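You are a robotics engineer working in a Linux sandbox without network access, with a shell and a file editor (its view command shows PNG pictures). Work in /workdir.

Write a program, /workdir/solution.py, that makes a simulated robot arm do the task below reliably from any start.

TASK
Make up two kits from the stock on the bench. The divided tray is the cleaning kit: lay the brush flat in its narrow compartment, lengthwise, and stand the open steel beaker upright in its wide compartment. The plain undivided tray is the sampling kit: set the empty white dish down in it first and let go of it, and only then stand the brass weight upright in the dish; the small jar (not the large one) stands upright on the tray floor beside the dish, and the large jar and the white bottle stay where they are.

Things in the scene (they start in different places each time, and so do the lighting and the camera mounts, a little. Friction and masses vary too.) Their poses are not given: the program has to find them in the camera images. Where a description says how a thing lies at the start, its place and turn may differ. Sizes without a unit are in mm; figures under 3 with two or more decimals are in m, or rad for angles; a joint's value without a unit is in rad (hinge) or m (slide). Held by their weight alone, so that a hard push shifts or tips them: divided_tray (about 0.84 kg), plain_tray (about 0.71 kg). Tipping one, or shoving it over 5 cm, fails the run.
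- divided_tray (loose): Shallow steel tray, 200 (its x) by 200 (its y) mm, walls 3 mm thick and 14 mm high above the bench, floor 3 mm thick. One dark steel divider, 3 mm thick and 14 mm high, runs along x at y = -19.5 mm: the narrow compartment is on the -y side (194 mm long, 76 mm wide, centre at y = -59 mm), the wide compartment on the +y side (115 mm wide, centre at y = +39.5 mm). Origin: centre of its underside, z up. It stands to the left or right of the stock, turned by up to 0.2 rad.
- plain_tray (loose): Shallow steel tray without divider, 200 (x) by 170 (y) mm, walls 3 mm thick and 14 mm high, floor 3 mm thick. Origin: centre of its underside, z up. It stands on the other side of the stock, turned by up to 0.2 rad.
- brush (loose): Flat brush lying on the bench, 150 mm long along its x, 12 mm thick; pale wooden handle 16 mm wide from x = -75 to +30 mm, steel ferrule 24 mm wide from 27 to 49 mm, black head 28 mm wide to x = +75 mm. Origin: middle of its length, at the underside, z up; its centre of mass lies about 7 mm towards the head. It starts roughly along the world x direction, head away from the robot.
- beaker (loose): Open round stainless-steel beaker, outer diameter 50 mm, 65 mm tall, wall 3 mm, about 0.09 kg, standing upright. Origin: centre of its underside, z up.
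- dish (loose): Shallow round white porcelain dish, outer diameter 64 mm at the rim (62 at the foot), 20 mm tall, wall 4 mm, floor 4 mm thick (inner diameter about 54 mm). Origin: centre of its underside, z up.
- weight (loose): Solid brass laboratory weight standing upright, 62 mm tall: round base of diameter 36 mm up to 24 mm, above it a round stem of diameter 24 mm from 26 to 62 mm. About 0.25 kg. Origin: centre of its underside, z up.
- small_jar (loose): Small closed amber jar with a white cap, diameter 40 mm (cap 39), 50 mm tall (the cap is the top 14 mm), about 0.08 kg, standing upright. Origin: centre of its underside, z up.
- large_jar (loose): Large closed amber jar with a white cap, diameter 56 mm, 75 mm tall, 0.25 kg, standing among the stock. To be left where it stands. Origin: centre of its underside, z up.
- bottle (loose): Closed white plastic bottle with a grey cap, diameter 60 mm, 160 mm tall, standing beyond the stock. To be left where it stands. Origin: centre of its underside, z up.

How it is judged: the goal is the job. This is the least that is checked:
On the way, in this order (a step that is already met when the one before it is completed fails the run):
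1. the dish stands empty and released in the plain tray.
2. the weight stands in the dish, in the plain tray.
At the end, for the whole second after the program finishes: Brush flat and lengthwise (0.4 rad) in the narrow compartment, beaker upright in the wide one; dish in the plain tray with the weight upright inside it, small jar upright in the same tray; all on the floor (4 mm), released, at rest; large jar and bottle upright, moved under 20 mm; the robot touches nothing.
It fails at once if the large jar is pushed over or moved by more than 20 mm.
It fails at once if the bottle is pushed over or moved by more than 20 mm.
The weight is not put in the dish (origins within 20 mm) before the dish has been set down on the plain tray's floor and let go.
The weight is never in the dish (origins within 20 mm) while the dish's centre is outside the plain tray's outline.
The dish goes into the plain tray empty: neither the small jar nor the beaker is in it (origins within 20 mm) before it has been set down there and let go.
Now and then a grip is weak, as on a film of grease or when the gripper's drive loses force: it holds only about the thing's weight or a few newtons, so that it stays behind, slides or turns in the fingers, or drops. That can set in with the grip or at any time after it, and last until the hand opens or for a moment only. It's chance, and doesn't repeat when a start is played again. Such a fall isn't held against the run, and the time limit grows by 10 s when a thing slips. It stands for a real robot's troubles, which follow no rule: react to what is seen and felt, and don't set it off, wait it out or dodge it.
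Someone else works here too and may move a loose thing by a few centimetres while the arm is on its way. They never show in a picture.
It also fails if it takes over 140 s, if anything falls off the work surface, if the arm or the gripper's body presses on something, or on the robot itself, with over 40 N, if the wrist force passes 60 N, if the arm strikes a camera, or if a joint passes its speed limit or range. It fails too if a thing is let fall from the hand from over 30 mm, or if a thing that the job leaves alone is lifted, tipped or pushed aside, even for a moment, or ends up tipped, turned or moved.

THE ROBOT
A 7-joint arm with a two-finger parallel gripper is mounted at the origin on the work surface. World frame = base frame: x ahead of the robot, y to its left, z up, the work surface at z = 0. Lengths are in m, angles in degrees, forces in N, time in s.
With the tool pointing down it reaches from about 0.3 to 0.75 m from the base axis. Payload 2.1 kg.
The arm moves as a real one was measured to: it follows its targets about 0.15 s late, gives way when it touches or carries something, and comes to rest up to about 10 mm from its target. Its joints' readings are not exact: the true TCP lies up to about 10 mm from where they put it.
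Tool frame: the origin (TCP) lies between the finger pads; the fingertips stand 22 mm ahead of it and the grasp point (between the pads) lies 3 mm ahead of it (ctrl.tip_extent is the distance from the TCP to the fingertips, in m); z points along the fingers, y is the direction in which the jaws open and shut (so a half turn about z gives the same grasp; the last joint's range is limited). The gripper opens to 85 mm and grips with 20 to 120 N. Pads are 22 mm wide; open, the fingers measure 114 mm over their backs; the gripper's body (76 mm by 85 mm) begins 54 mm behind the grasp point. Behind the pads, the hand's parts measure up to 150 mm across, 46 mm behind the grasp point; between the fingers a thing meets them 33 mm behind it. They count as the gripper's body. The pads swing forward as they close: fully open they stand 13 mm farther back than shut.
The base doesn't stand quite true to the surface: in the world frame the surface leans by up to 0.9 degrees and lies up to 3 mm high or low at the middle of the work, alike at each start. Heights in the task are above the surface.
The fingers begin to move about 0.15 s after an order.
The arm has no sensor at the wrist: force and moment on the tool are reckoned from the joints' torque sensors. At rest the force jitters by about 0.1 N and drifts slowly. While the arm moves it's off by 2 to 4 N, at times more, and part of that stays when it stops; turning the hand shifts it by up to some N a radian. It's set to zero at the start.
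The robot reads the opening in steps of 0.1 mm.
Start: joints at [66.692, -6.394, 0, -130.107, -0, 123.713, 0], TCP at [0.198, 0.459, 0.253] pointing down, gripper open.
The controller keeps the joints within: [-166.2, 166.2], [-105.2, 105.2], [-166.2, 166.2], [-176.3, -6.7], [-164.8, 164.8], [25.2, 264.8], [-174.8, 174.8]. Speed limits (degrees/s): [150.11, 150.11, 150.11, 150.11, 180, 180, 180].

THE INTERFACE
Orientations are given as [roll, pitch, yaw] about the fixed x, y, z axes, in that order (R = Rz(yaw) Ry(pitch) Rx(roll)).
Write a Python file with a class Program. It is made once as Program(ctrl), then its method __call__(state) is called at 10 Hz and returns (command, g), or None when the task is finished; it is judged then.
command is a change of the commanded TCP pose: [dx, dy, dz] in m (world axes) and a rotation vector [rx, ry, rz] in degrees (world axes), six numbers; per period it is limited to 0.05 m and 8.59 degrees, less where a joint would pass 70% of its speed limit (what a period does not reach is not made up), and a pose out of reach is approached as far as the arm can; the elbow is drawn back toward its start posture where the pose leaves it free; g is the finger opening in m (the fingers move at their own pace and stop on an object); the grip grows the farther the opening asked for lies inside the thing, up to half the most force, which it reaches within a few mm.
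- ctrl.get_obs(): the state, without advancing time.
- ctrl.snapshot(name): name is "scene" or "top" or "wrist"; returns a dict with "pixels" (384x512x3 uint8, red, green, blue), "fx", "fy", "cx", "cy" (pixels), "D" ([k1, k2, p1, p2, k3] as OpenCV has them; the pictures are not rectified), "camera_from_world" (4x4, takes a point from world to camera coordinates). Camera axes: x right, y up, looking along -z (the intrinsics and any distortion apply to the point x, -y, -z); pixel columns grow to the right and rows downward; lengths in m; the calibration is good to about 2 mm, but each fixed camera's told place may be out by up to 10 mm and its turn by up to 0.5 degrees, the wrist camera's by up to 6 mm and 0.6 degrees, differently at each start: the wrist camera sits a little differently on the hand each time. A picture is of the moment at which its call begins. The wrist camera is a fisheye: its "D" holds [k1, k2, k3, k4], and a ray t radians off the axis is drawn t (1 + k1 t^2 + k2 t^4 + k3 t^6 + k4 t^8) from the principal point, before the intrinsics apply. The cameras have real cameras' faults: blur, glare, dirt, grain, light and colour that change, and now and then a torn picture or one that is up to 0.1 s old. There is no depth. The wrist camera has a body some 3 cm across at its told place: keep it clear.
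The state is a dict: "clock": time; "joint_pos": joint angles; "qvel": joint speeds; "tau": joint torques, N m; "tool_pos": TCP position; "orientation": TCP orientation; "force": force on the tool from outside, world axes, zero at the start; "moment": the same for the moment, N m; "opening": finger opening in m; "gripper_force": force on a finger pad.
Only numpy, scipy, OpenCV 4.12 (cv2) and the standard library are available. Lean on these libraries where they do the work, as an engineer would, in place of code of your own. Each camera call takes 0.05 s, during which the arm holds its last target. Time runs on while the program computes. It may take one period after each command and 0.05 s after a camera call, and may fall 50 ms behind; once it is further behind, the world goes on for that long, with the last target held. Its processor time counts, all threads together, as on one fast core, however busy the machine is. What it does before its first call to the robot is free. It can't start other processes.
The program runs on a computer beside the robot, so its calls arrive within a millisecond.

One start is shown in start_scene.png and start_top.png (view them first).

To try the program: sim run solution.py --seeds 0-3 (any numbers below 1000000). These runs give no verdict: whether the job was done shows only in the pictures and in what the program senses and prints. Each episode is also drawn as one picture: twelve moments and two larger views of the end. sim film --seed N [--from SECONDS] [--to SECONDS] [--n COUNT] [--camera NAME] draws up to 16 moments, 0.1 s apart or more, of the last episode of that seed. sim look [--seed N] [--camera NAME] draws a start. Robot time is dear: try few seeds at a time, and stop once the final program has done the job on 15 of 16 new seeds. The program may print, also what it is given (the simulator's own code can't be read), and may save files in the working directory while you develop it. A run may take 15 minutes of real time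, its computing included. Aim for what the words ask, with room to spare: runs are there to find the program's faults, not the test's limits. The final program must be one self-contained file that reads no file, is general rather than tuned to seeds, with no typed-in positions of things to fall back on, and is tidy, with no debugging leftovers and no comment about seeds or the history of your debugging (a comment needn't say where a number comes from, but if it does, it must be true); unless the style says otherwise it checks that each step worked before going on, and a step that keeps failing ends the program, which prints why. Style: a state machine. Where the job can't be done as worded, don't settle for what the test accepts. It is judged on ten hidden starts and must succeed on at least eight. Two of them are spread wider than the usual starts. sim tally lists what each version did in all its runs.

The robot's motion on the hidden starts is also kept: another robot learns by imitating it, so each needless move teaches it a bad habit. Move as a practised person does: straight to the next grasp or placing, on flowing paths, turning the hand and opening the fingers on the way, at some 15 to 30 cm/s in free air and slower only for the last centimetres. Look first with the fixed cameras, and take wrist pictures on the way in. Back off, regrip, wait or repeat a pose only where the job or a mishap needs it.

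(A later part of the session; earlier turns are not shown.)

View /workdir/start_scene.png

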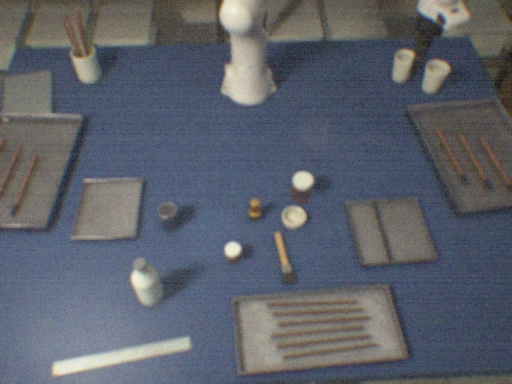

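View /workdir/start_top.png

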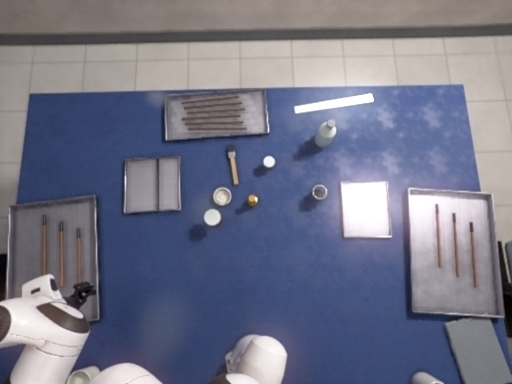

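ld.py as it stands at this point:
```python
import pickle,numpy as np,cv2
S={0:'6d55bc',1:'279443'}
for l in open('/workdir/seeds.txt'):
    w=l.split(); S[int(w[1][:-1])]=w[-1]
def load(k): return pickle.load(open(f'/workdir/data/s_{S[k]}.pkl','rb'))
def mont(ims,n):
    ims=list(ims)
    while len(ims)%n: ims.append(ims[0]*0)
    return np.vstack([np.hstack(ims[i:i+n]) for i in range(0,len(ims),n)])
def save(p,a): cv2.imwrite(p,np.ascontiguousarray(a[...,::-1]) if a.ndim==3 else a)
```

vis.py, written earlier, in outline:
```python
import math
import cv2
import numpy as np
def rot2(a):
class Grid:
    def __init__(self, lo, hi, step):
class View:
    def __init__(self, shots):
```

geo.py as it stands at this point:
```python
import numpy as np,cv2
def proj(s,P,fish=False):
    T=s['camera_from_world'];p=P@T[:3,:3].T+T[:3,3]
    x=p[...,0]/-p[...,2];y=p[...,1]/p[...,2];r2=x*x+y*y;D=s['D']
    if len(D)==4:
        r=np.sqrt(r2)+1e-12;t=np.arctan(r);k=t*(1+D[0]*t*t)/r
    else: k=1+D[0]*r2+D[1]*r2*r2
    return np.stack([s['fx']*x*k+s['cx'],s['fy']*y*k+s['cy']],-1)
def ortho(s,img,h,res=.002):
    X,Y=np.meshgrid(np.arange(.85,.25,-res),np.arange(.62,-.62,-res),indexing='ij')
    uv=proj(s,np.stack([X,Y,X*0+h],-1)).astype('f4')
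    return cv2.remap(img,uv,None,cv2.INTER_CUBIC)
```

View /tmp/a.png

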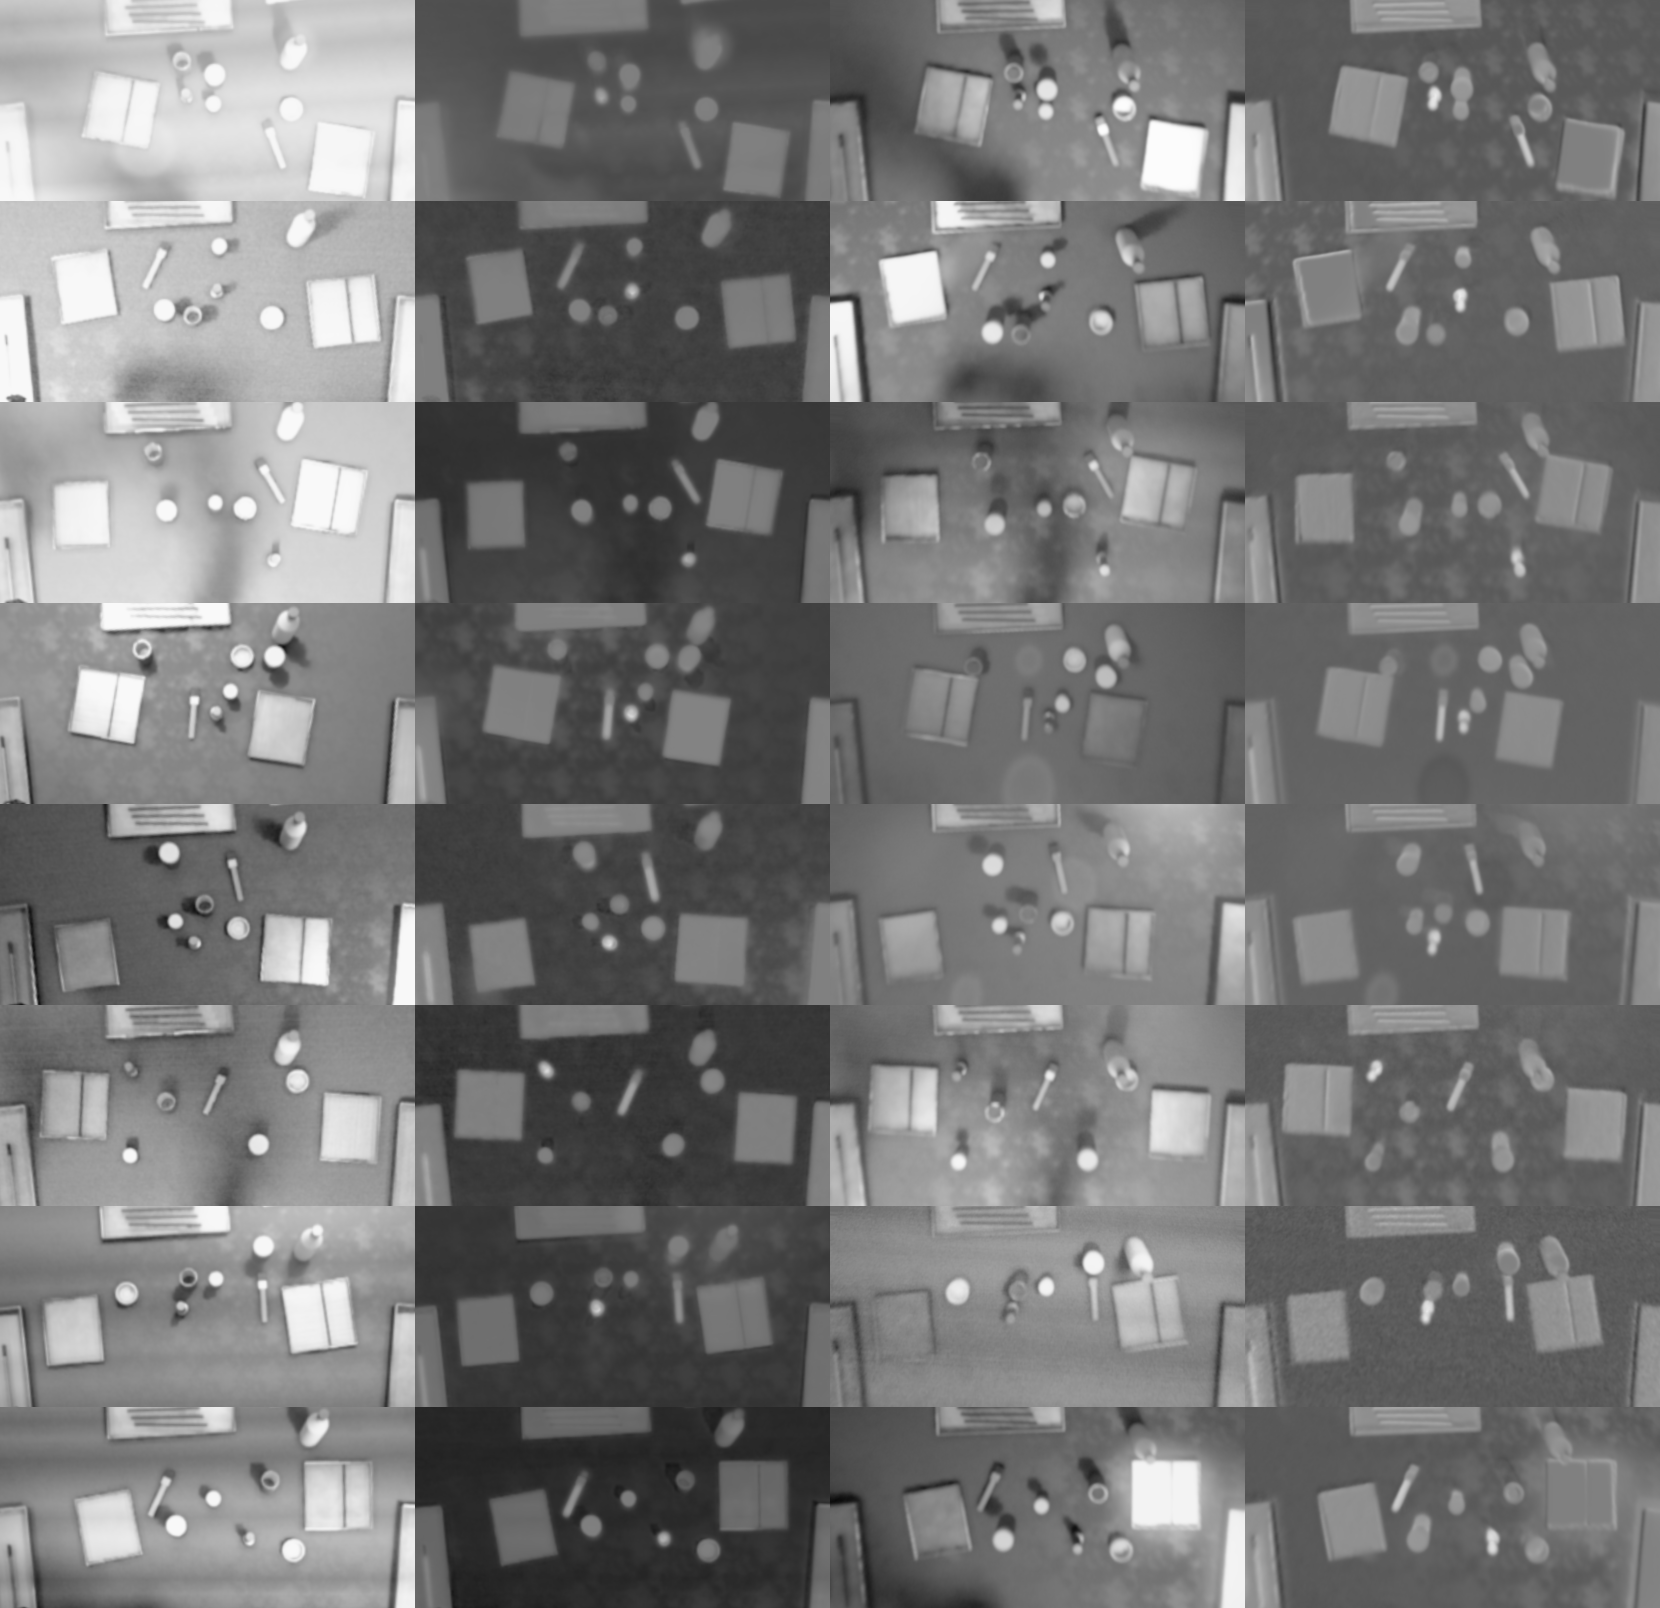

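```bash
cd /workdir; cat >> vis.py <<'E'

LIGHT, WARM = 0, 1

class Plan:
    """A view laid on a grid at any height."""
    def __init__(self, view, grid):
        self.view, self.grid, self.layers, self.slopes = view, grid, {}, {}
    def layer(self, z):
        if z not in self.layers:
            self.layers[z] = cv2.split(self.view.rectify(self.grid, z, self.view.feat))
        return self.layers[z]
    def slope(self, z, ch):
        if (z, ch) not in self.slopes:
            im = self.layer(z)[ch]
            gx, gy = cv2.Sobel(im, -1, 1, 0, scale=1/8), cv2.Sobel(im, -1, 0, 1, scale=1/8)
            norm = np.sqrt(2*cv2.GaussianBlur(gx * gx + gy * gy, (0, 0), 2.0) + 0.03 ** 2)
            self.slopes[z, ch] = gx / norm, gy / norm
        return self.slopes[z, ch]
    def offsets(self, r):
        n = int(r / self.grid.step) + 2
        return np.mgrid[-n:n + 1, -n:n + 1][::-1].astype(np.float32) * self.grid.step
    def ring(self, z, r, ch):
        x, y = self.offsets(r)
        d = np.hypot(x, y) + 1e-9
        w = np.maximum(0, 1 - abs(d - r) / self.grid.step)
        w /= -w.sum() * d
        gx, gy = self.slope(z, ch)
        return cv2.filter2D(gx, -1, w * x) + cv2.filter2D(gy, -1, w * y)
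    def disc(self, z, r, ch, inner=-1):
        d = np.hypot(*self.offsets(r))
        w = ((d <= r) & (d > inner)).astype(np.float32)
        return cv2.filter2D(self.layer(z)[ch], -1, w / w.sum())
    def lines(self, z, segs, yaw, ch):
        """segs: (x0,y0,x1,y1,weight); the feature is higher on the left"""
        n = int(max(np.hypot(s[0],s[1]) for s in segs) / self.grid.step) + 3
        k = np.zeros((2*n+1, 2*n+1, 2), np.float32); tot=0
        for x0,y0,x1,y1 in segs:
            a, b = rot2(yaw) @ (x0, y0) / self.grid.step, rot2(yaw) @ (x1, y1) / self.grid.step
            p = np.linspace(a, b, int(2 * np.linalg.norm(b - a)) + 1).round().astype(int) + n
            t = (b - a) / np.linalg.norm(b - a)
            np.add.at(k, (p[:, 1], p[:, 0]), (-t[1], t[0])); tot+=len(p)
        gx, gy = self.slope(z, ch)
        return (cv2.filter2D(gx, -1, k[..., 0],borderType=cv2.BORDER_CONSTANT) + cv2.filter2D(gy, -1, k[..., 1],borderType=cv2.BORDER_CONSTANT))/tot

def box(x0,x1,y0,y1):
    return [(x0,y0,x1,y0),(x1,y0,x1,y1),(x1,y1,x0,y1),(x0,y1,x0,y0)]

def score(p, name, yaw=0):
    if name=='plain_tray':
        return p.lines(.010,box(-.1,.1,-.085,.085),yaw,WARM)
    if name=='divided_tray':
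        return p.lines(.010,box(-.1,.1,-.1,.1),yaw,WARM)
    if name=='brush':
        return p.lines(.010,box(-.075,.027,-.008,.008)[::2]+[(-.075,.008,-.075,-.008)]+box(.027,.075,-.013,.013)[:3],yaw,WARM)+.5*p.lines(.010,box(.027,.049,-.012,.012)[:3],yaw,LIGHT)
    if name=='small_jar':
        return .7*p.ring(.05,.0195,LIGHT)+.3*p.ring(.05,.0195,WARM)
    if name=='large_jar':
        return .7*p.ring(.075,.0275,LIGHT)+.3*p.ring(.075,.0275,WARM)
    if name=='dish':
        return .5*p.ring(.02,.032,LIGHT)+.5*p.ring(.02,.032,WARM)
    if name=='beaker':
        return .7*p.ring(.065,.025,WARM)-.5*p.ring(.065,.019,LIGHT)
    if name=='weight':
        a=np.minimum(p.disc(.02,.014,WARM),p.disc(.05,.011,WARM))
        return np.minimum(1.,a-np.maximum(p.disc(.035,.04,WARM,.03),0)+.2)
    if name=='bottle':
        return .5*(p.ring(.01,.03,WARM)+p.ring(.06,.03,WARM)+p.ring(.11,.03,WARM))+.4*p.ring(.16,.015,WARM)
E
cat > t1.py <<'E'
from ld import *;from vis import *
import time
g=Grid((.22,-.62),(.85,.62),.003)
N=['small_jar','large_jar','dish','beaker','weight','bottle']
ims=[]
for k in [11,9,21,16,6,14]:
  d=load(k)
  for n in ['top','scene']:
    t=time.time();p=Plan(View(d[n]),g)
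    r=[score(p,m) for m in N];print(time.time()-t)
    ims+=[np.clip(s.T[::-1,::-1][:,60:-60]*300,0,255).astype('u1') for s in r]
save('/tmp/a.png',mont(ims,6))
E
python3 t1.py
```

View /tmp/a.png

```text
0.19747233390808105
0.17141318321228027
0.16960763931274414
0.16489291191101074
0.1718597412109375
0.14890336990356445
0.1625049114227295
0.16633200645446777
0.17096257209777832
0.1629176139831543
0.12283921241760254
0.13103747367858887
```

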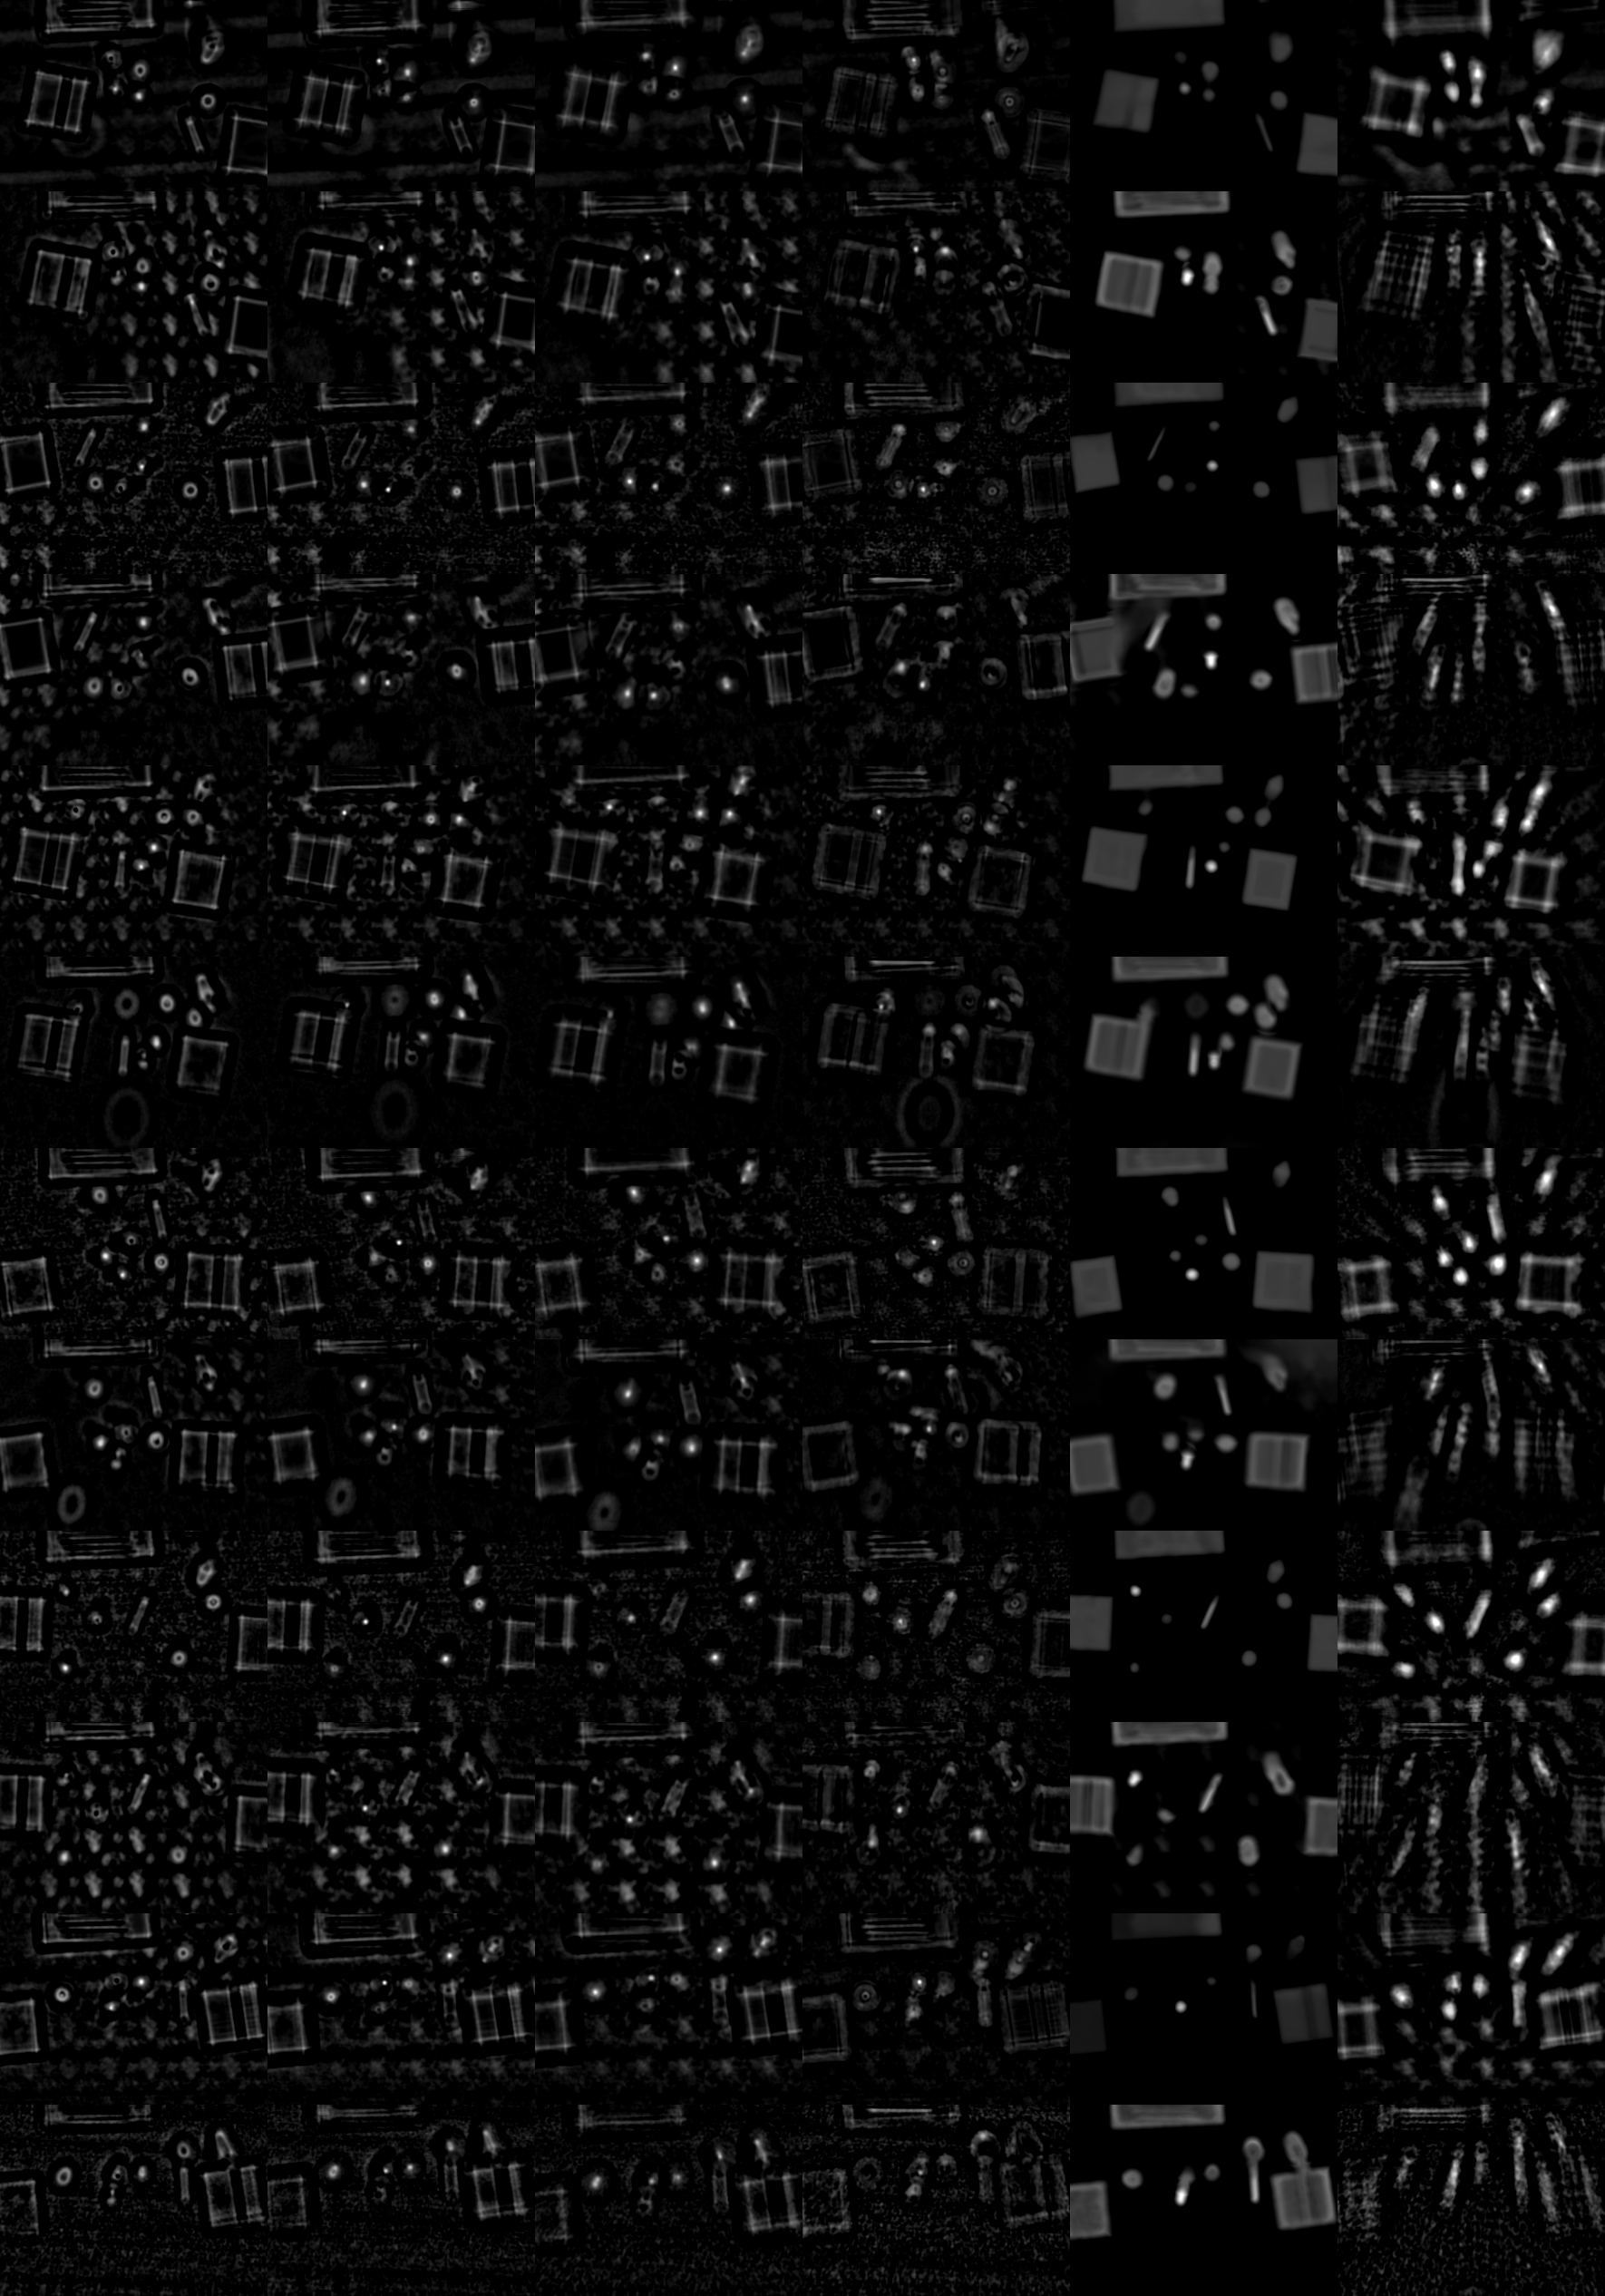

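```bash
cd /workdir; cat > vis.py <<'E'
import math
import cv2
import numpy as np
from scipy.optimize import linear_sum_assignment
cv2.setNumThreads(1)

def rot_z(a):
    c, s = math.cos(a), math.sin(a)
    return np.array([[c, -s, 0], [s, c, 0], [0, 0, 1.0]])

def circle(r, z, n=24):
    a = np.arange(n) * 2 * np.pi / n
    return np.column_stack([r * np.cos(a), r * np.sin(a), np.full(n, z)]) / 1000

def cone(r0, z0, r1, z1):
    return np.vstack([circle(r0, z0), circle(r1, z1)])

def block(x0, x1, y0, y1, z0, z1):
    return np.array([(x, y, z) for x in (x0, x1) for y in (y0, y1) for z in (z0, z1)]) / 1000

# parts: (points, (light, warm, gold)); trust per channel
LOOKS = {
 "divided_tray": ([(block(-100,100,-100,100,0,14),(1,1,0)),(block(-97,97,-22,-17,3,14),(-1,1,0))],(.25,.75,0)),
 "plain_tray": ([(block(-100,100,-85,85,0,14),(1,1,0))],(.25,.75,0)),
 "brush": ([(block(-75,30,-8,8,0,12),(1,1.5,1)),(block(49,75,-14,14,0,12),(-.5,.8,0)),(block(27,49,-12,12,0,12),(1,1,0))],(.4,.45,.15)),
 "beaker": ([(cone(25,0,25,65),(-.2,.3,0)),(circle(25,65),(1,1,0)),(circle(21.5,65),(-.2,1,0))],(.5,.5,0)),
 "dish": ([(cone(31,0,32,20),(.7,1,0)),(circle(32,20),(1,1,0)),(circle(28,20),(.85,1,0))],(.5,.5,0)),
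 "weight": ([(cone(18,0,18,24),(.3,1,1)),(cone(12,24,12,62),(.3,1,1)),(circle(12,62),(1,1,1))],(.1,.3,.6)),
 "small_jar": ([(cone(20,0,20,36),(-.3,1,0)),(cone(19.5,36,19.5,50),(.6,1,0)),(circle(19.5,50),(1,1,0))],(.6,.4,0)),
 "large_jar": ([(cone(28,0,28,60),(-.3,1,0)),(cone(27.5,60,27.5,75),(.6,1,0)),(circle(27.5,75),(1,1,0))],(.6,.4,0)),
 "bottle": ([(cone(30,0,30,115),(.9,1,0)),(cone(30,115,14,138),(1,1,0)),(cone(15,138,15,160),(.5,1,0))],(.4,.6,0)),
}
HEIGHT = {n: max(p[:, 2].max() for p, _ in l[0]) for n, l in LOOKS.items()}
GRAIN = (.05, .04, .03)

class View:
    def __init__(self, shots):
        shot = shots[0]
        self.K = np.array([[shot["fx"], 0, shot["cx"]], [0, shot["fy"], shot["cy"]], [0, 0, 1.0]])
        self.D = np.asarray(shot["D"], float)
        self.fisheye = len(self.D) == 4
        self.T = np.diag([1.0, -1, -1, 1]) @ shot["camera_from_world"]
        self.eye = np.linalg.inv(self.T)[:3, 3]
        frames = [s["pixels"].astype(np.float32) for s in shots]
        rgb = frames[0]
        if len(frames) == 3:
            level = np.mean([f.mean() for f in frames])
            a, b, c = [f * (level / f.mean()) for f in frames]
            rgb = np.maximum(np.minimum(a, b), np.minimum(np.maximum(a, b), c))
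        self.rgb = cv2.GaussianBlur(rgb, (0, 0), 0.7)
        r, g, b = cv2.split(self.rgb)
        s = 2 / (r + b + 30)
        self.feat = cv2.merge([np.log((r + g + b) / 3 + 30), (r - b) * s, np.maximum((np.minimum(r, g) - b) * s - .08, 0)])

    def rectify(self, lo, size, step, z, image):
        to_world = np.array([[step, 0, lo[0]], [0, step, lo[1]], [0, 0, z], [0, 0, 1]])
        make = cv2.fisheye.initUndistortRectifyMap if self.fisheye else cv2.initUndistortRectifyMap
        u, v = make(self.K, self.D, np.eye(3), np.linalg.inv(self.T[:3] @ to_world), tuple(int(n) for n in size), cv2.CV_32FC1)
        return cv2.remap(image, u, v, cv2.INTER_LINEAR, borderMode=cv2.BORDER_REPLICATE)

    def match(self, name, pos, yaws, reach, step=.003):
        parts, trust = LOOKS[name]
        z = pos[2] + .8 * HEIGHT[name]
        def flat(points, yaw):
            p = points @ rot_z(yaw).T + pos - self.eye
            return self.eye[:2] + p[:, :2] * (z - self.eye[2]) / p[:, 2:]
        drawn = [[flat(p, yaw) for p, _ in parts] for yaw in yaws]
        every = np.vstack([p for d in drawn for p in d])
        lo = every.min(0) - 4 * step
        size = np.ceil((every.max(0) - lo) / step).astype(int) + 5
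        n = np.round(np.broadcast_to(reach, 2) / step).astype(int)
        image = cv2.split(self.rectify(lo - n * step, size + 2 * n, step, z, self.feat))
        best = (-1,)
        for yaw, outlines in zip(yaws, drawn):
            canvas = np.zeros((size[1] * 2, size[0] * 2, 4), np.float32)
            for outline, (_, shade) in zip(outlines, parts):
                px = (((outline - lo) / step * 2 + .5) * 16).astype(np.int32)
                cv2.fillConvexPoly(canvas, cv2.convexHull(px), (*shade, 1), shift=4)
            canvas = cv2.GaussianBlur(cv2.resize(canvas, tuple(size), interpolation=cv2.INTER_AREA), (0, 0), .9)
            mask = cv2.dilate((canvas[..., 3] > .5).astype(np.float32), cv2.getStructuringElement(cv2.MORPH_ELLIPSE, (7, 7)))
            mask /= mask.sum()
            score = 0
            for ch in np.flatnonzero(trust):
                t = canvas[..., ch] - (canvas[..., ch] * mask).sum()
                im = image[ch] - image[ch].mean()
                cov = cv2.matchTemplate(im, t * mask, cv2.TM_CCORR)
                var = cv2.matchTemplate(im * im, mask, cv2.TM_CCORR) - cv2.matchTemplate(im, mask, cv2.TM_CCORR) ** 2
                score = score + trust[ch] * cov / np.sqrt((t * t * mask).sum() * (var + GRAIN[ch] ** 2))
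            _, top, _, at = cv2.minMaxLoc(score)
            if top > best[0]:
                best = (top, pos + np.append((at - n) * step, 0), yaw)
        return best

def survey(top, scene, log=None):
    found = {}
    yaws = np.arange(-.3, .31, .1)
    sides = [{n: top.match(n, np.array([.5, y, 0]), yaws, (.2, .17), .007) for n in ("divided_tray", "plain_tray")} for y in (.32, -.32)]
    for side in sides:
        for n, (_, pos, yaw) in side.items():
            a = top.match(n, pos, yaw + np.arange(-.06, .061, .03), .012)
            b = scene.match(n, a[1], [a[2]], .03)
            side[n] = (a[0] + b[0], a[1], a[2], b[1] - a[1])
    pair = max(([sides[i]["divided_tray"], sides[1 - i]["plain_tray"]] for i in (0, 1)), key=lambda p: p[0][0] + p[1][0])
    if log is not None: log['tray']=[[round(v[0],2) for v in s.values()] for s in sides]
    found["divided_tray"], found["plain_tray"] = pair[0][:3], pair[1][:3]
    shift = (pair[0][3] + pair[1][3]) / 2
    lo, step = np.array([.2, -.5]), .004
    warm = top.rectify(lo, (165, 250), step, .03, top.feat)[..., 1]
    blobs = cv2.morphologyEx(cv2.GaussianBlur(warm,(0,0),1), cv2.MORPH_TOPHAT, np.ones((23, 23)))
    blobs = cv2.GaussianBlur(blobs, (0, 0), 3)
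    spots = []
    for _ in range(14):
        at = cv2.minMaxLoc(blobs)[3]
        spots.append(np.append(lo + np.array(at) * step, 0))
        cv2.circle(blobs, at, 11, 0, -1)
    def both(name, pos, yaws, reach):
        a = top.match(name, pos, yaws, reach)
        b = scene.match(name, a[1] + shift, [a[2]], .009)
        return (a[0] + b[0], a[1], a[2])
    rough = max((top.match("brush", s, np.arange(-1.2, 1.21, .2), .05, .006) for s in spots[:8]), key=lambda m: m[0])
    found["brush"] = both("brush", rough[1], rough[2] + np.arange(-.12, .121, .04), .012)
    names = ["bottle", "beaker", "dish", "weight", "small_jar", "large_jar"]
    table = {n: sorted((both(n, s, [0], .045 if n == "bottle" else .021) for s in spots), key=lambda m: -m[0]) for n in names}
    if log is not None: log['table']=table
    import itertools
    ch = np.array(list(itertools.product(range(4), repeat=6)))
    sc = np.array([[m[0] for m in table[n][:4]] for n in names]); ps = np.array([[m[1] for m in table[n][:4]] for n in names])
    total = sc[range(6), ch].sum(1); p = ps[range(6), ch]
    total -= (np.linalg.norm(p[:, :, None] - p[:, None], axis=-1) < .04).sum((1, 2))
    for n, i in zip(names, ch[total.argmax()]):
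        found[n] = table[n][i]
    return found
E
cat > t1.py <<'E'
from ld import *;from vis import *;from geo import proj
import time
ims=[]
for k in range(26):
    d=load(k);t=time.time();log={}
    f=survey(View(d['top']),View(d['scene']),log);t=time.time()-t
    print(k,'%.2f'%t,log['tray'],'brush %.2f'%f['brush'][0],' '.join('%s %.2f/%.2f'%(n[:5],f[n][0],max(m[0] for m in tb if np.linalg.norm(m[1]-f[n][1])>.04)) for n,tb in log['table'].items()))
    im=cv2.resize(d['top'][0]['pixels'],None,fx=1.5,fy=1.5)
    for n,(s,p,y) in f.items():
        P=np.vstack([q for q,_ in LOOKS[n][0]])@rot_z(y).T+p
        uv=(proj(d['top'][0],P)*1.5+.25).round().astype('i4');cv2.polylines(im,[cv2.convexHull(uv)],True,(255,0,0));cv2.putText(im,n[:3],tuple(uv.max(0)),0,.4,(255,255,0))
    ims.append(im[140:420,140:640])
save('/tmp/a.png',mont(ims,4))
E
python3 t1.py
```

View /tmp/a.png

```text
0 1.16 [[1.34, 1.25], [1.29, 1.76]] brush 1.33 bottl 1.70/1.22 beake 1.22/1.04 dish 1.71/1.10 weigh 1.66/0.64 small 1.83/1.55 large 1.83/1.43
1 1.13 [[1.09, 1.63], [1.67, 1.38]] brush 1.62 bottl 1.54/1.19 beake 1.40/1.03 dish 1.79/1.19 weigh 1.49/0.79 small 1.90/1.45 large 1.89/1.44
2 1.16 [[1.66, 1.36], [1.22, 1.75]] brush 1.67 bottl 1.62/1.25 beake 1.43/0.96 dish 1.81/1.15 weigh 1.62/0.73 small 1.61/1.45 large 1.81/1.29
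3 1.08 [[1.16, 1.71], [1.73, 1.41]] brush 1.69 bottl 1.67/1.32 beake 1.49/0.83 dish 1.82/1.30 weigh 1.54/0.64 small 1.84/1.37 large 1.85/1.45
4 1.04 [[1.62, 1.4], [1.15, 1.67]] brush 1.71 bottl 1.56/1.19 beake 1.48/0.96 dish 1.82/1.22 weigh 1.69/0.91 small 1.84/1.64 large 1.90/1.26
5 1.02 [[1.21, 1.68], [1.67, 1.42]] brush 1.59 bottl 1.61/1.20 beake 1.37/1.12 dish 1.76/1.10 weigh 1.43/0.72 small 1.82/1.26 large 1.82/1.38
6 1.06 [[1.66, 1.41], [1.24, 1.76]] brush 1.62 bottl 1.39/1.27 beake 1.34/0.93 dish 1.53/1.20 weigh 1.52/0.66 small 1.83/1.42 large 1.90/1.37
7 0.87 [[1.14, 1.68], [1.7, 1.34]] brush 1.69 bottl 1.66/1.27 beake 1.51/0.99 dish 1.83/1.23 weigh 1.57/0.80 small 1.84/1.33 large 1.88/1.38
8 0.92 [[1.71, 1.42], [1.14, 1.67]] brush 1.63 bottl 1.49/1.29 beake 1.42/1.02 dish 1.79/1.11 weigh 1.50/0.66 small 1.85/1.29 large 1.89/1.46
9 1.04 [[1.11, 1.51], [1.7, 1.41]] brush 1.63 bottl 1.67/1.31 beake 1.42/0.98 dish 1.78/1.20 weigh 1.55/0.82 small 1.84/1.26 large 1.81/1.42
10 1.12 [[1.48, 1.28], [1.22, 1.62]] brush 1.63 bottl 1.59/1.17 beake 1.46/1.02 dish 1.83/1.16 weigh 1.59/0.74 small 1.87/1.68 large 1.87/1.44
11 1.10 [[1.62, 1.41], [1.06, 1.49]] brush 1.51 bottl 1.45/1.32 beake 1.39/1.02 dish 1.65/1.06 weigh 1.50/0.67 small 1.48/1.42 large 1.78/1.26
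12 1.08 [[1.25, 1.8], [1.69, 1.38]] brush 1.51 bottl 1.47/1.26 beake 1.40/1.03 dish 1.74/1.16 weigh 1.39/0.73 small 1.84/1.43 large 1.87/1.42
13 1.09 [[1.18, 1.72], [1.72, 1.44]] brush 1.68 bottl 1.67/1.20 beake 1.41/1.01 dish 1.81/1.12 weigh 1.58/0.64 small 1.84/1.37 large 1.86/1.43
14 1.07 [[1.15, 1.67], [1.68, 1.41]] brush 1.32 bottl 1.39/1.15 beake 1.37/0.99 dish 1.82/1.08 weigh 1.65/0.71 small 1.80/1.27 large 1.77/1.39
15 1.08 [[1.74, 1.48], [1.2, 1.77]] brush 1.67 bottl 1.49/1.30 beake 1.47/1.07 dish 1.84/1.23 weigh 1.61/0.72 small 1.83/1.36 large 1.87/1.41
16 0.98 [[1.21, 1.7], [1.65, 1.37]] brush 1.61 bottl 1.46/1.28 beake 1.42/1.00 dish 1.81/1.12 weigh 1.58/0.71 small 1.86/1.38 large 1.89/1.39
17 0.94 [[1.5, 1.32], [1.23, 1.71]] brush 1.54 bottl 1.65/1.34 beake 1.46/0.93 dish 1.78/1.20 weigh 1.57/0.64 small 1.83/1.35 large 1.87/1.44
18 1.05 [[1.15, 1.65], [1.62, 1.38]] brush 1.63 bottl 1.52/1.21 beake 1.33/1.12 dish 1.81/1.11 weigh 1.44/0.75 small 1.88/1.55 large 1.84/1.49
19 1.11 [[1.22, 1.76], [1.68, 1.41]] brush 1.55 bottl 1.49/1.22 beake 1.50/1.00 dish 1.81/1.13 weigh 1.51/0.68 small 1.86/1.31 large 1.86/1.41
20 0.98 [[1.26, 1.75], [1.07, 0.98]] brush 1.63 bottl 1.23/1.29 beake 1.34/0.99 dish 1.51/1.06 weigh 1.31/0.69 small 1.68/1.36 large 1.84/1.45
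21 1.03 [[1.65, 1.37], [1.25, 1.71]] brush 1.61 bottl 1.63/1.12 beake 1.33/1.00 dish 1.83/1.01 weigh 1.53/0.73 small 1.84/1.35 large 1.81/1.38
22 1.13 [[1.19, 1.81], [1.67, 1.36]] brush 1.62 bottl 1.62/1.29 beake 1.41/0.88 dish 1.78/1.21 weigh 1.64/0.74 small 1.80/1.41 large 1.82/1.43
23 0.87 [[1.72, 1.42], [1.19, 1.72]] brush 1.72 bottl 1.43/1.25 beake 1.50/1.02 dish 1.84/1.13 weigh 1.64/0.99 small 1.85/1.36 large 1.87/1.45
24 1.05 [[1.22, 1.8], [1.72, 1.4]] brush 1.71 bottl 1.70/1.17 beake 1.44/1.02 dish 1.83/1.16 weigh 1.58/0.81 small 1.85/1.35 large 1.86/1.41
25 0.93 [[1.67, 1.38], [1.13, 1.68]] brush 1.60 bottl 1.46/1.22 beake 1.45/1.08 dish 1.84/1.07 weigh 1.50/0.71 small 1.86/1.39 large 1.87/1.40
```

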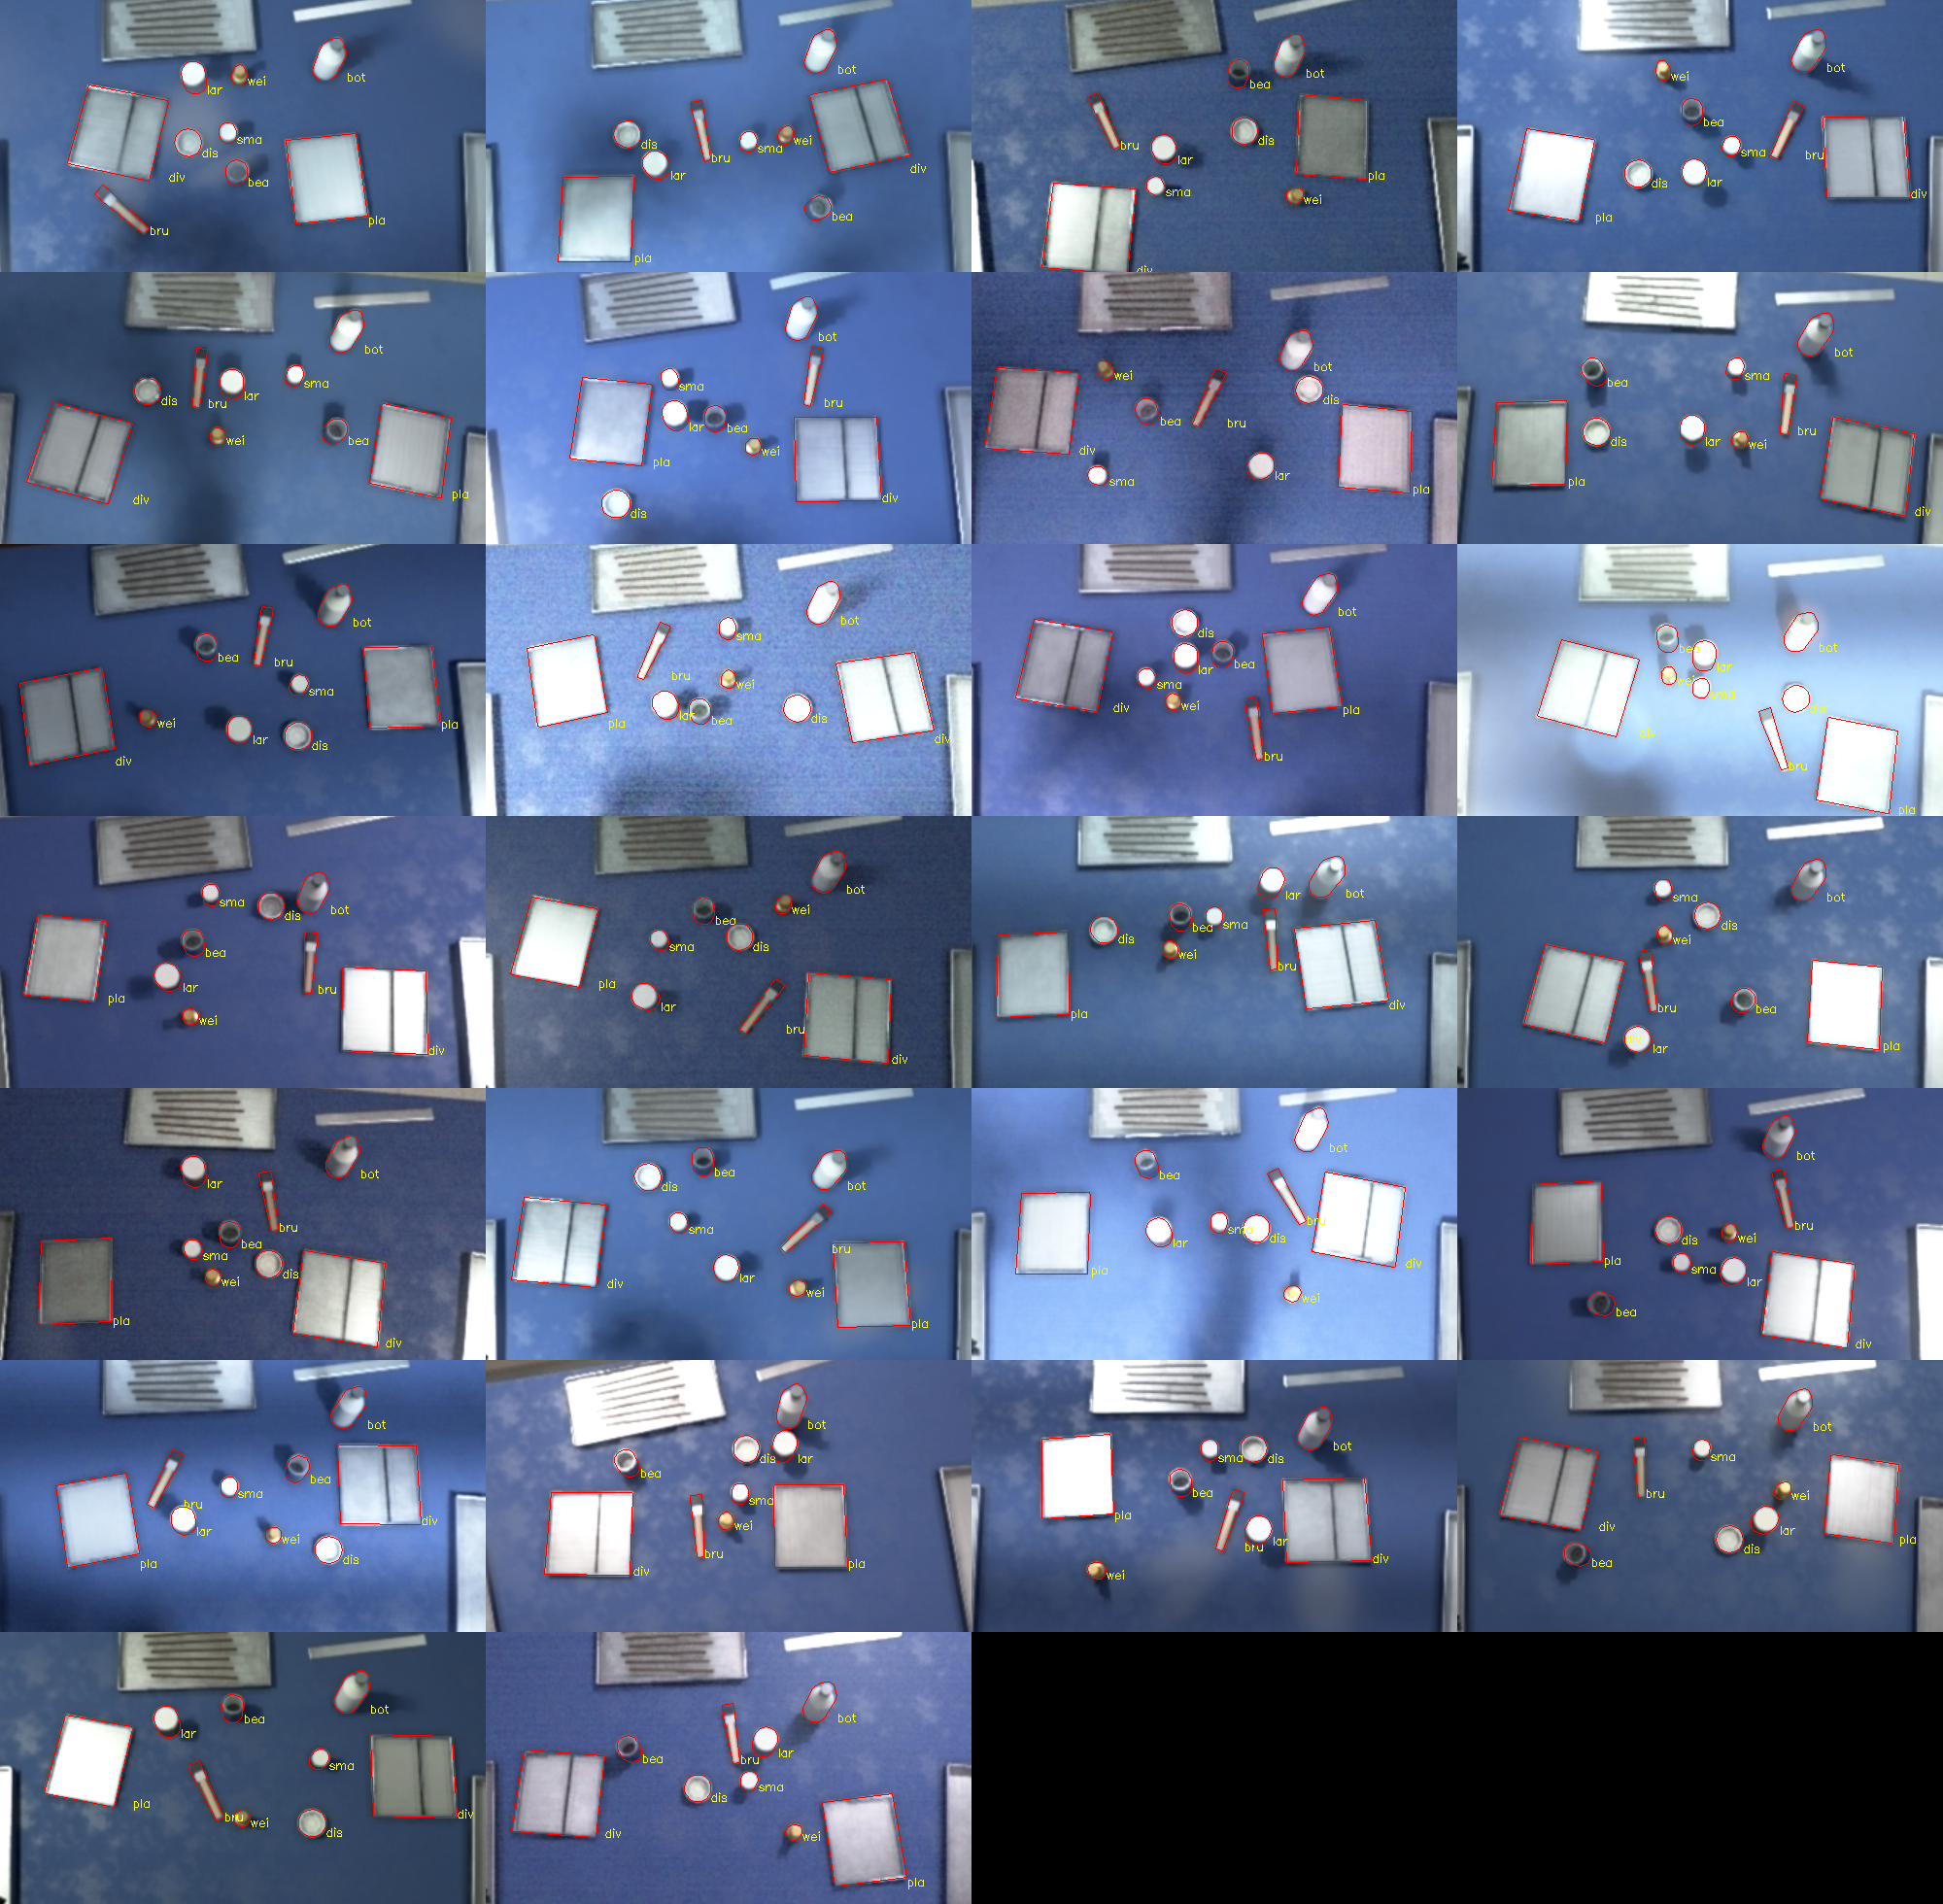

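```bash
cd /workdir; cat > tail1.py <<'E'
import pickle,hashlib
from scipy.spatial.transform import Rotation as Rot
class Program:
    def __init__(s,c): s.c=c; s.gen=None; s.log=[]; s.shots=[]; s.g=.085
    def __call__(s,st):
        s.st=st
        if s.gen is None:
            s.cmd=st['tool_pos'].copy(); s.yaw=st['orientation'][2]; s.gen=s.run()
        try: p,y=next(s.gen)
        except StopIteration:
            pickle.dump((s.f,s.log,s.shots),open(f'data/p1_{s.h}.pkl','wb')); print(s.h); return None
        d=p-s.cmd; dy=y-s.yaw; s.cmd=p.copy(); s.yaw=y
        s.log.append((st,p.copy(),y,s.g,s.c.get_obs()['clock']))
        return [*d,0,0,dy],s.g
    def move(s,p,y=None,v=.2):
        p=np.array(p,float);p0=s.cmd.copy();y0=s.yaw;y=y0 if y is None else y
        n=int(max(np.linalg.norm(p-p0)/v*15,abs(y-y0)/5,3))
        for i in range(1,n+1):
            u=i/n;u=u*u*(3-2*u); yield p0+(p-p0)*u,y0+(y-y0)*u
    def wait(s,n):
        for _ in range(n): yield s.cmd,s.yaw
    def snap(s,tag): s.shots.append((tag,s.c.get_obs(),s.c.snapshot('wrist')))
    def run(s):
        top=[s.c.snapshot('top') for _ in range(3)];sc=[s.c.snapshot('scene') for _ in range(3)]
        s.h=hashlib.md5(top[0]['camera_from_world'].tobytes()).hexdigest()[:6]
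        s.f=f=survey(View(top),View(sc))
        for n in sorted(f,key=lambda n:-f[n][1][1]):
            if n in('bottle','large_jar'):continue
            p=f[n][1]
            yield from s.move([p[0],p[1],.19],0)
            s.snap(n)
            yield from s.move([p[0],p[1],.11]); s.snap(n)
            yield from s.wait(5); s.snap(n)
            if n=='plain_tray':
                s.g=0.0
                yield from s.move([p[0],p[1],.05])
                s.snap('shut')
                for i in range(40):
                    yield s.cmd-[0,0,.002],s.yaw
                    if s.st['force'][2]>15:break
                yield from s.wait(4); s.snap('touch')
                yield from s.move([p[0],p[1],.11]); s.g=.05
                yield from s.wait(8); s.snap('50');s.g=.085
E
cat vis.py tail1.py > probe1.py; sim run probe1.py --seeds 3-4
```

```text
seed 3: ran (25.48 s, 0.58 s of it while the program computed)
  peaks (forces smoothed over 0.04 s; joint_speed as a share of its limit): {'wrist_N': 21.99, 'joint_speed': 0.29}; upsets: ['dish was moved 25 mm at 2.4 s']
  printed:
    618645
seed 4: ran (25.03 s, 0.63 s of it while the program computed)
  peaks (forces smoothed over 0.04 s; joint_speed as a share of its limit): {'wrist_N': 17.6, 'joint_speed': 0.24}
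  printed:
    e88ded
seed 3 drawn, picture: /workdir/pics/film_28_3.png
seed 4 drawn, picture: /workdir/pics/film_28_4.png
2 run
```

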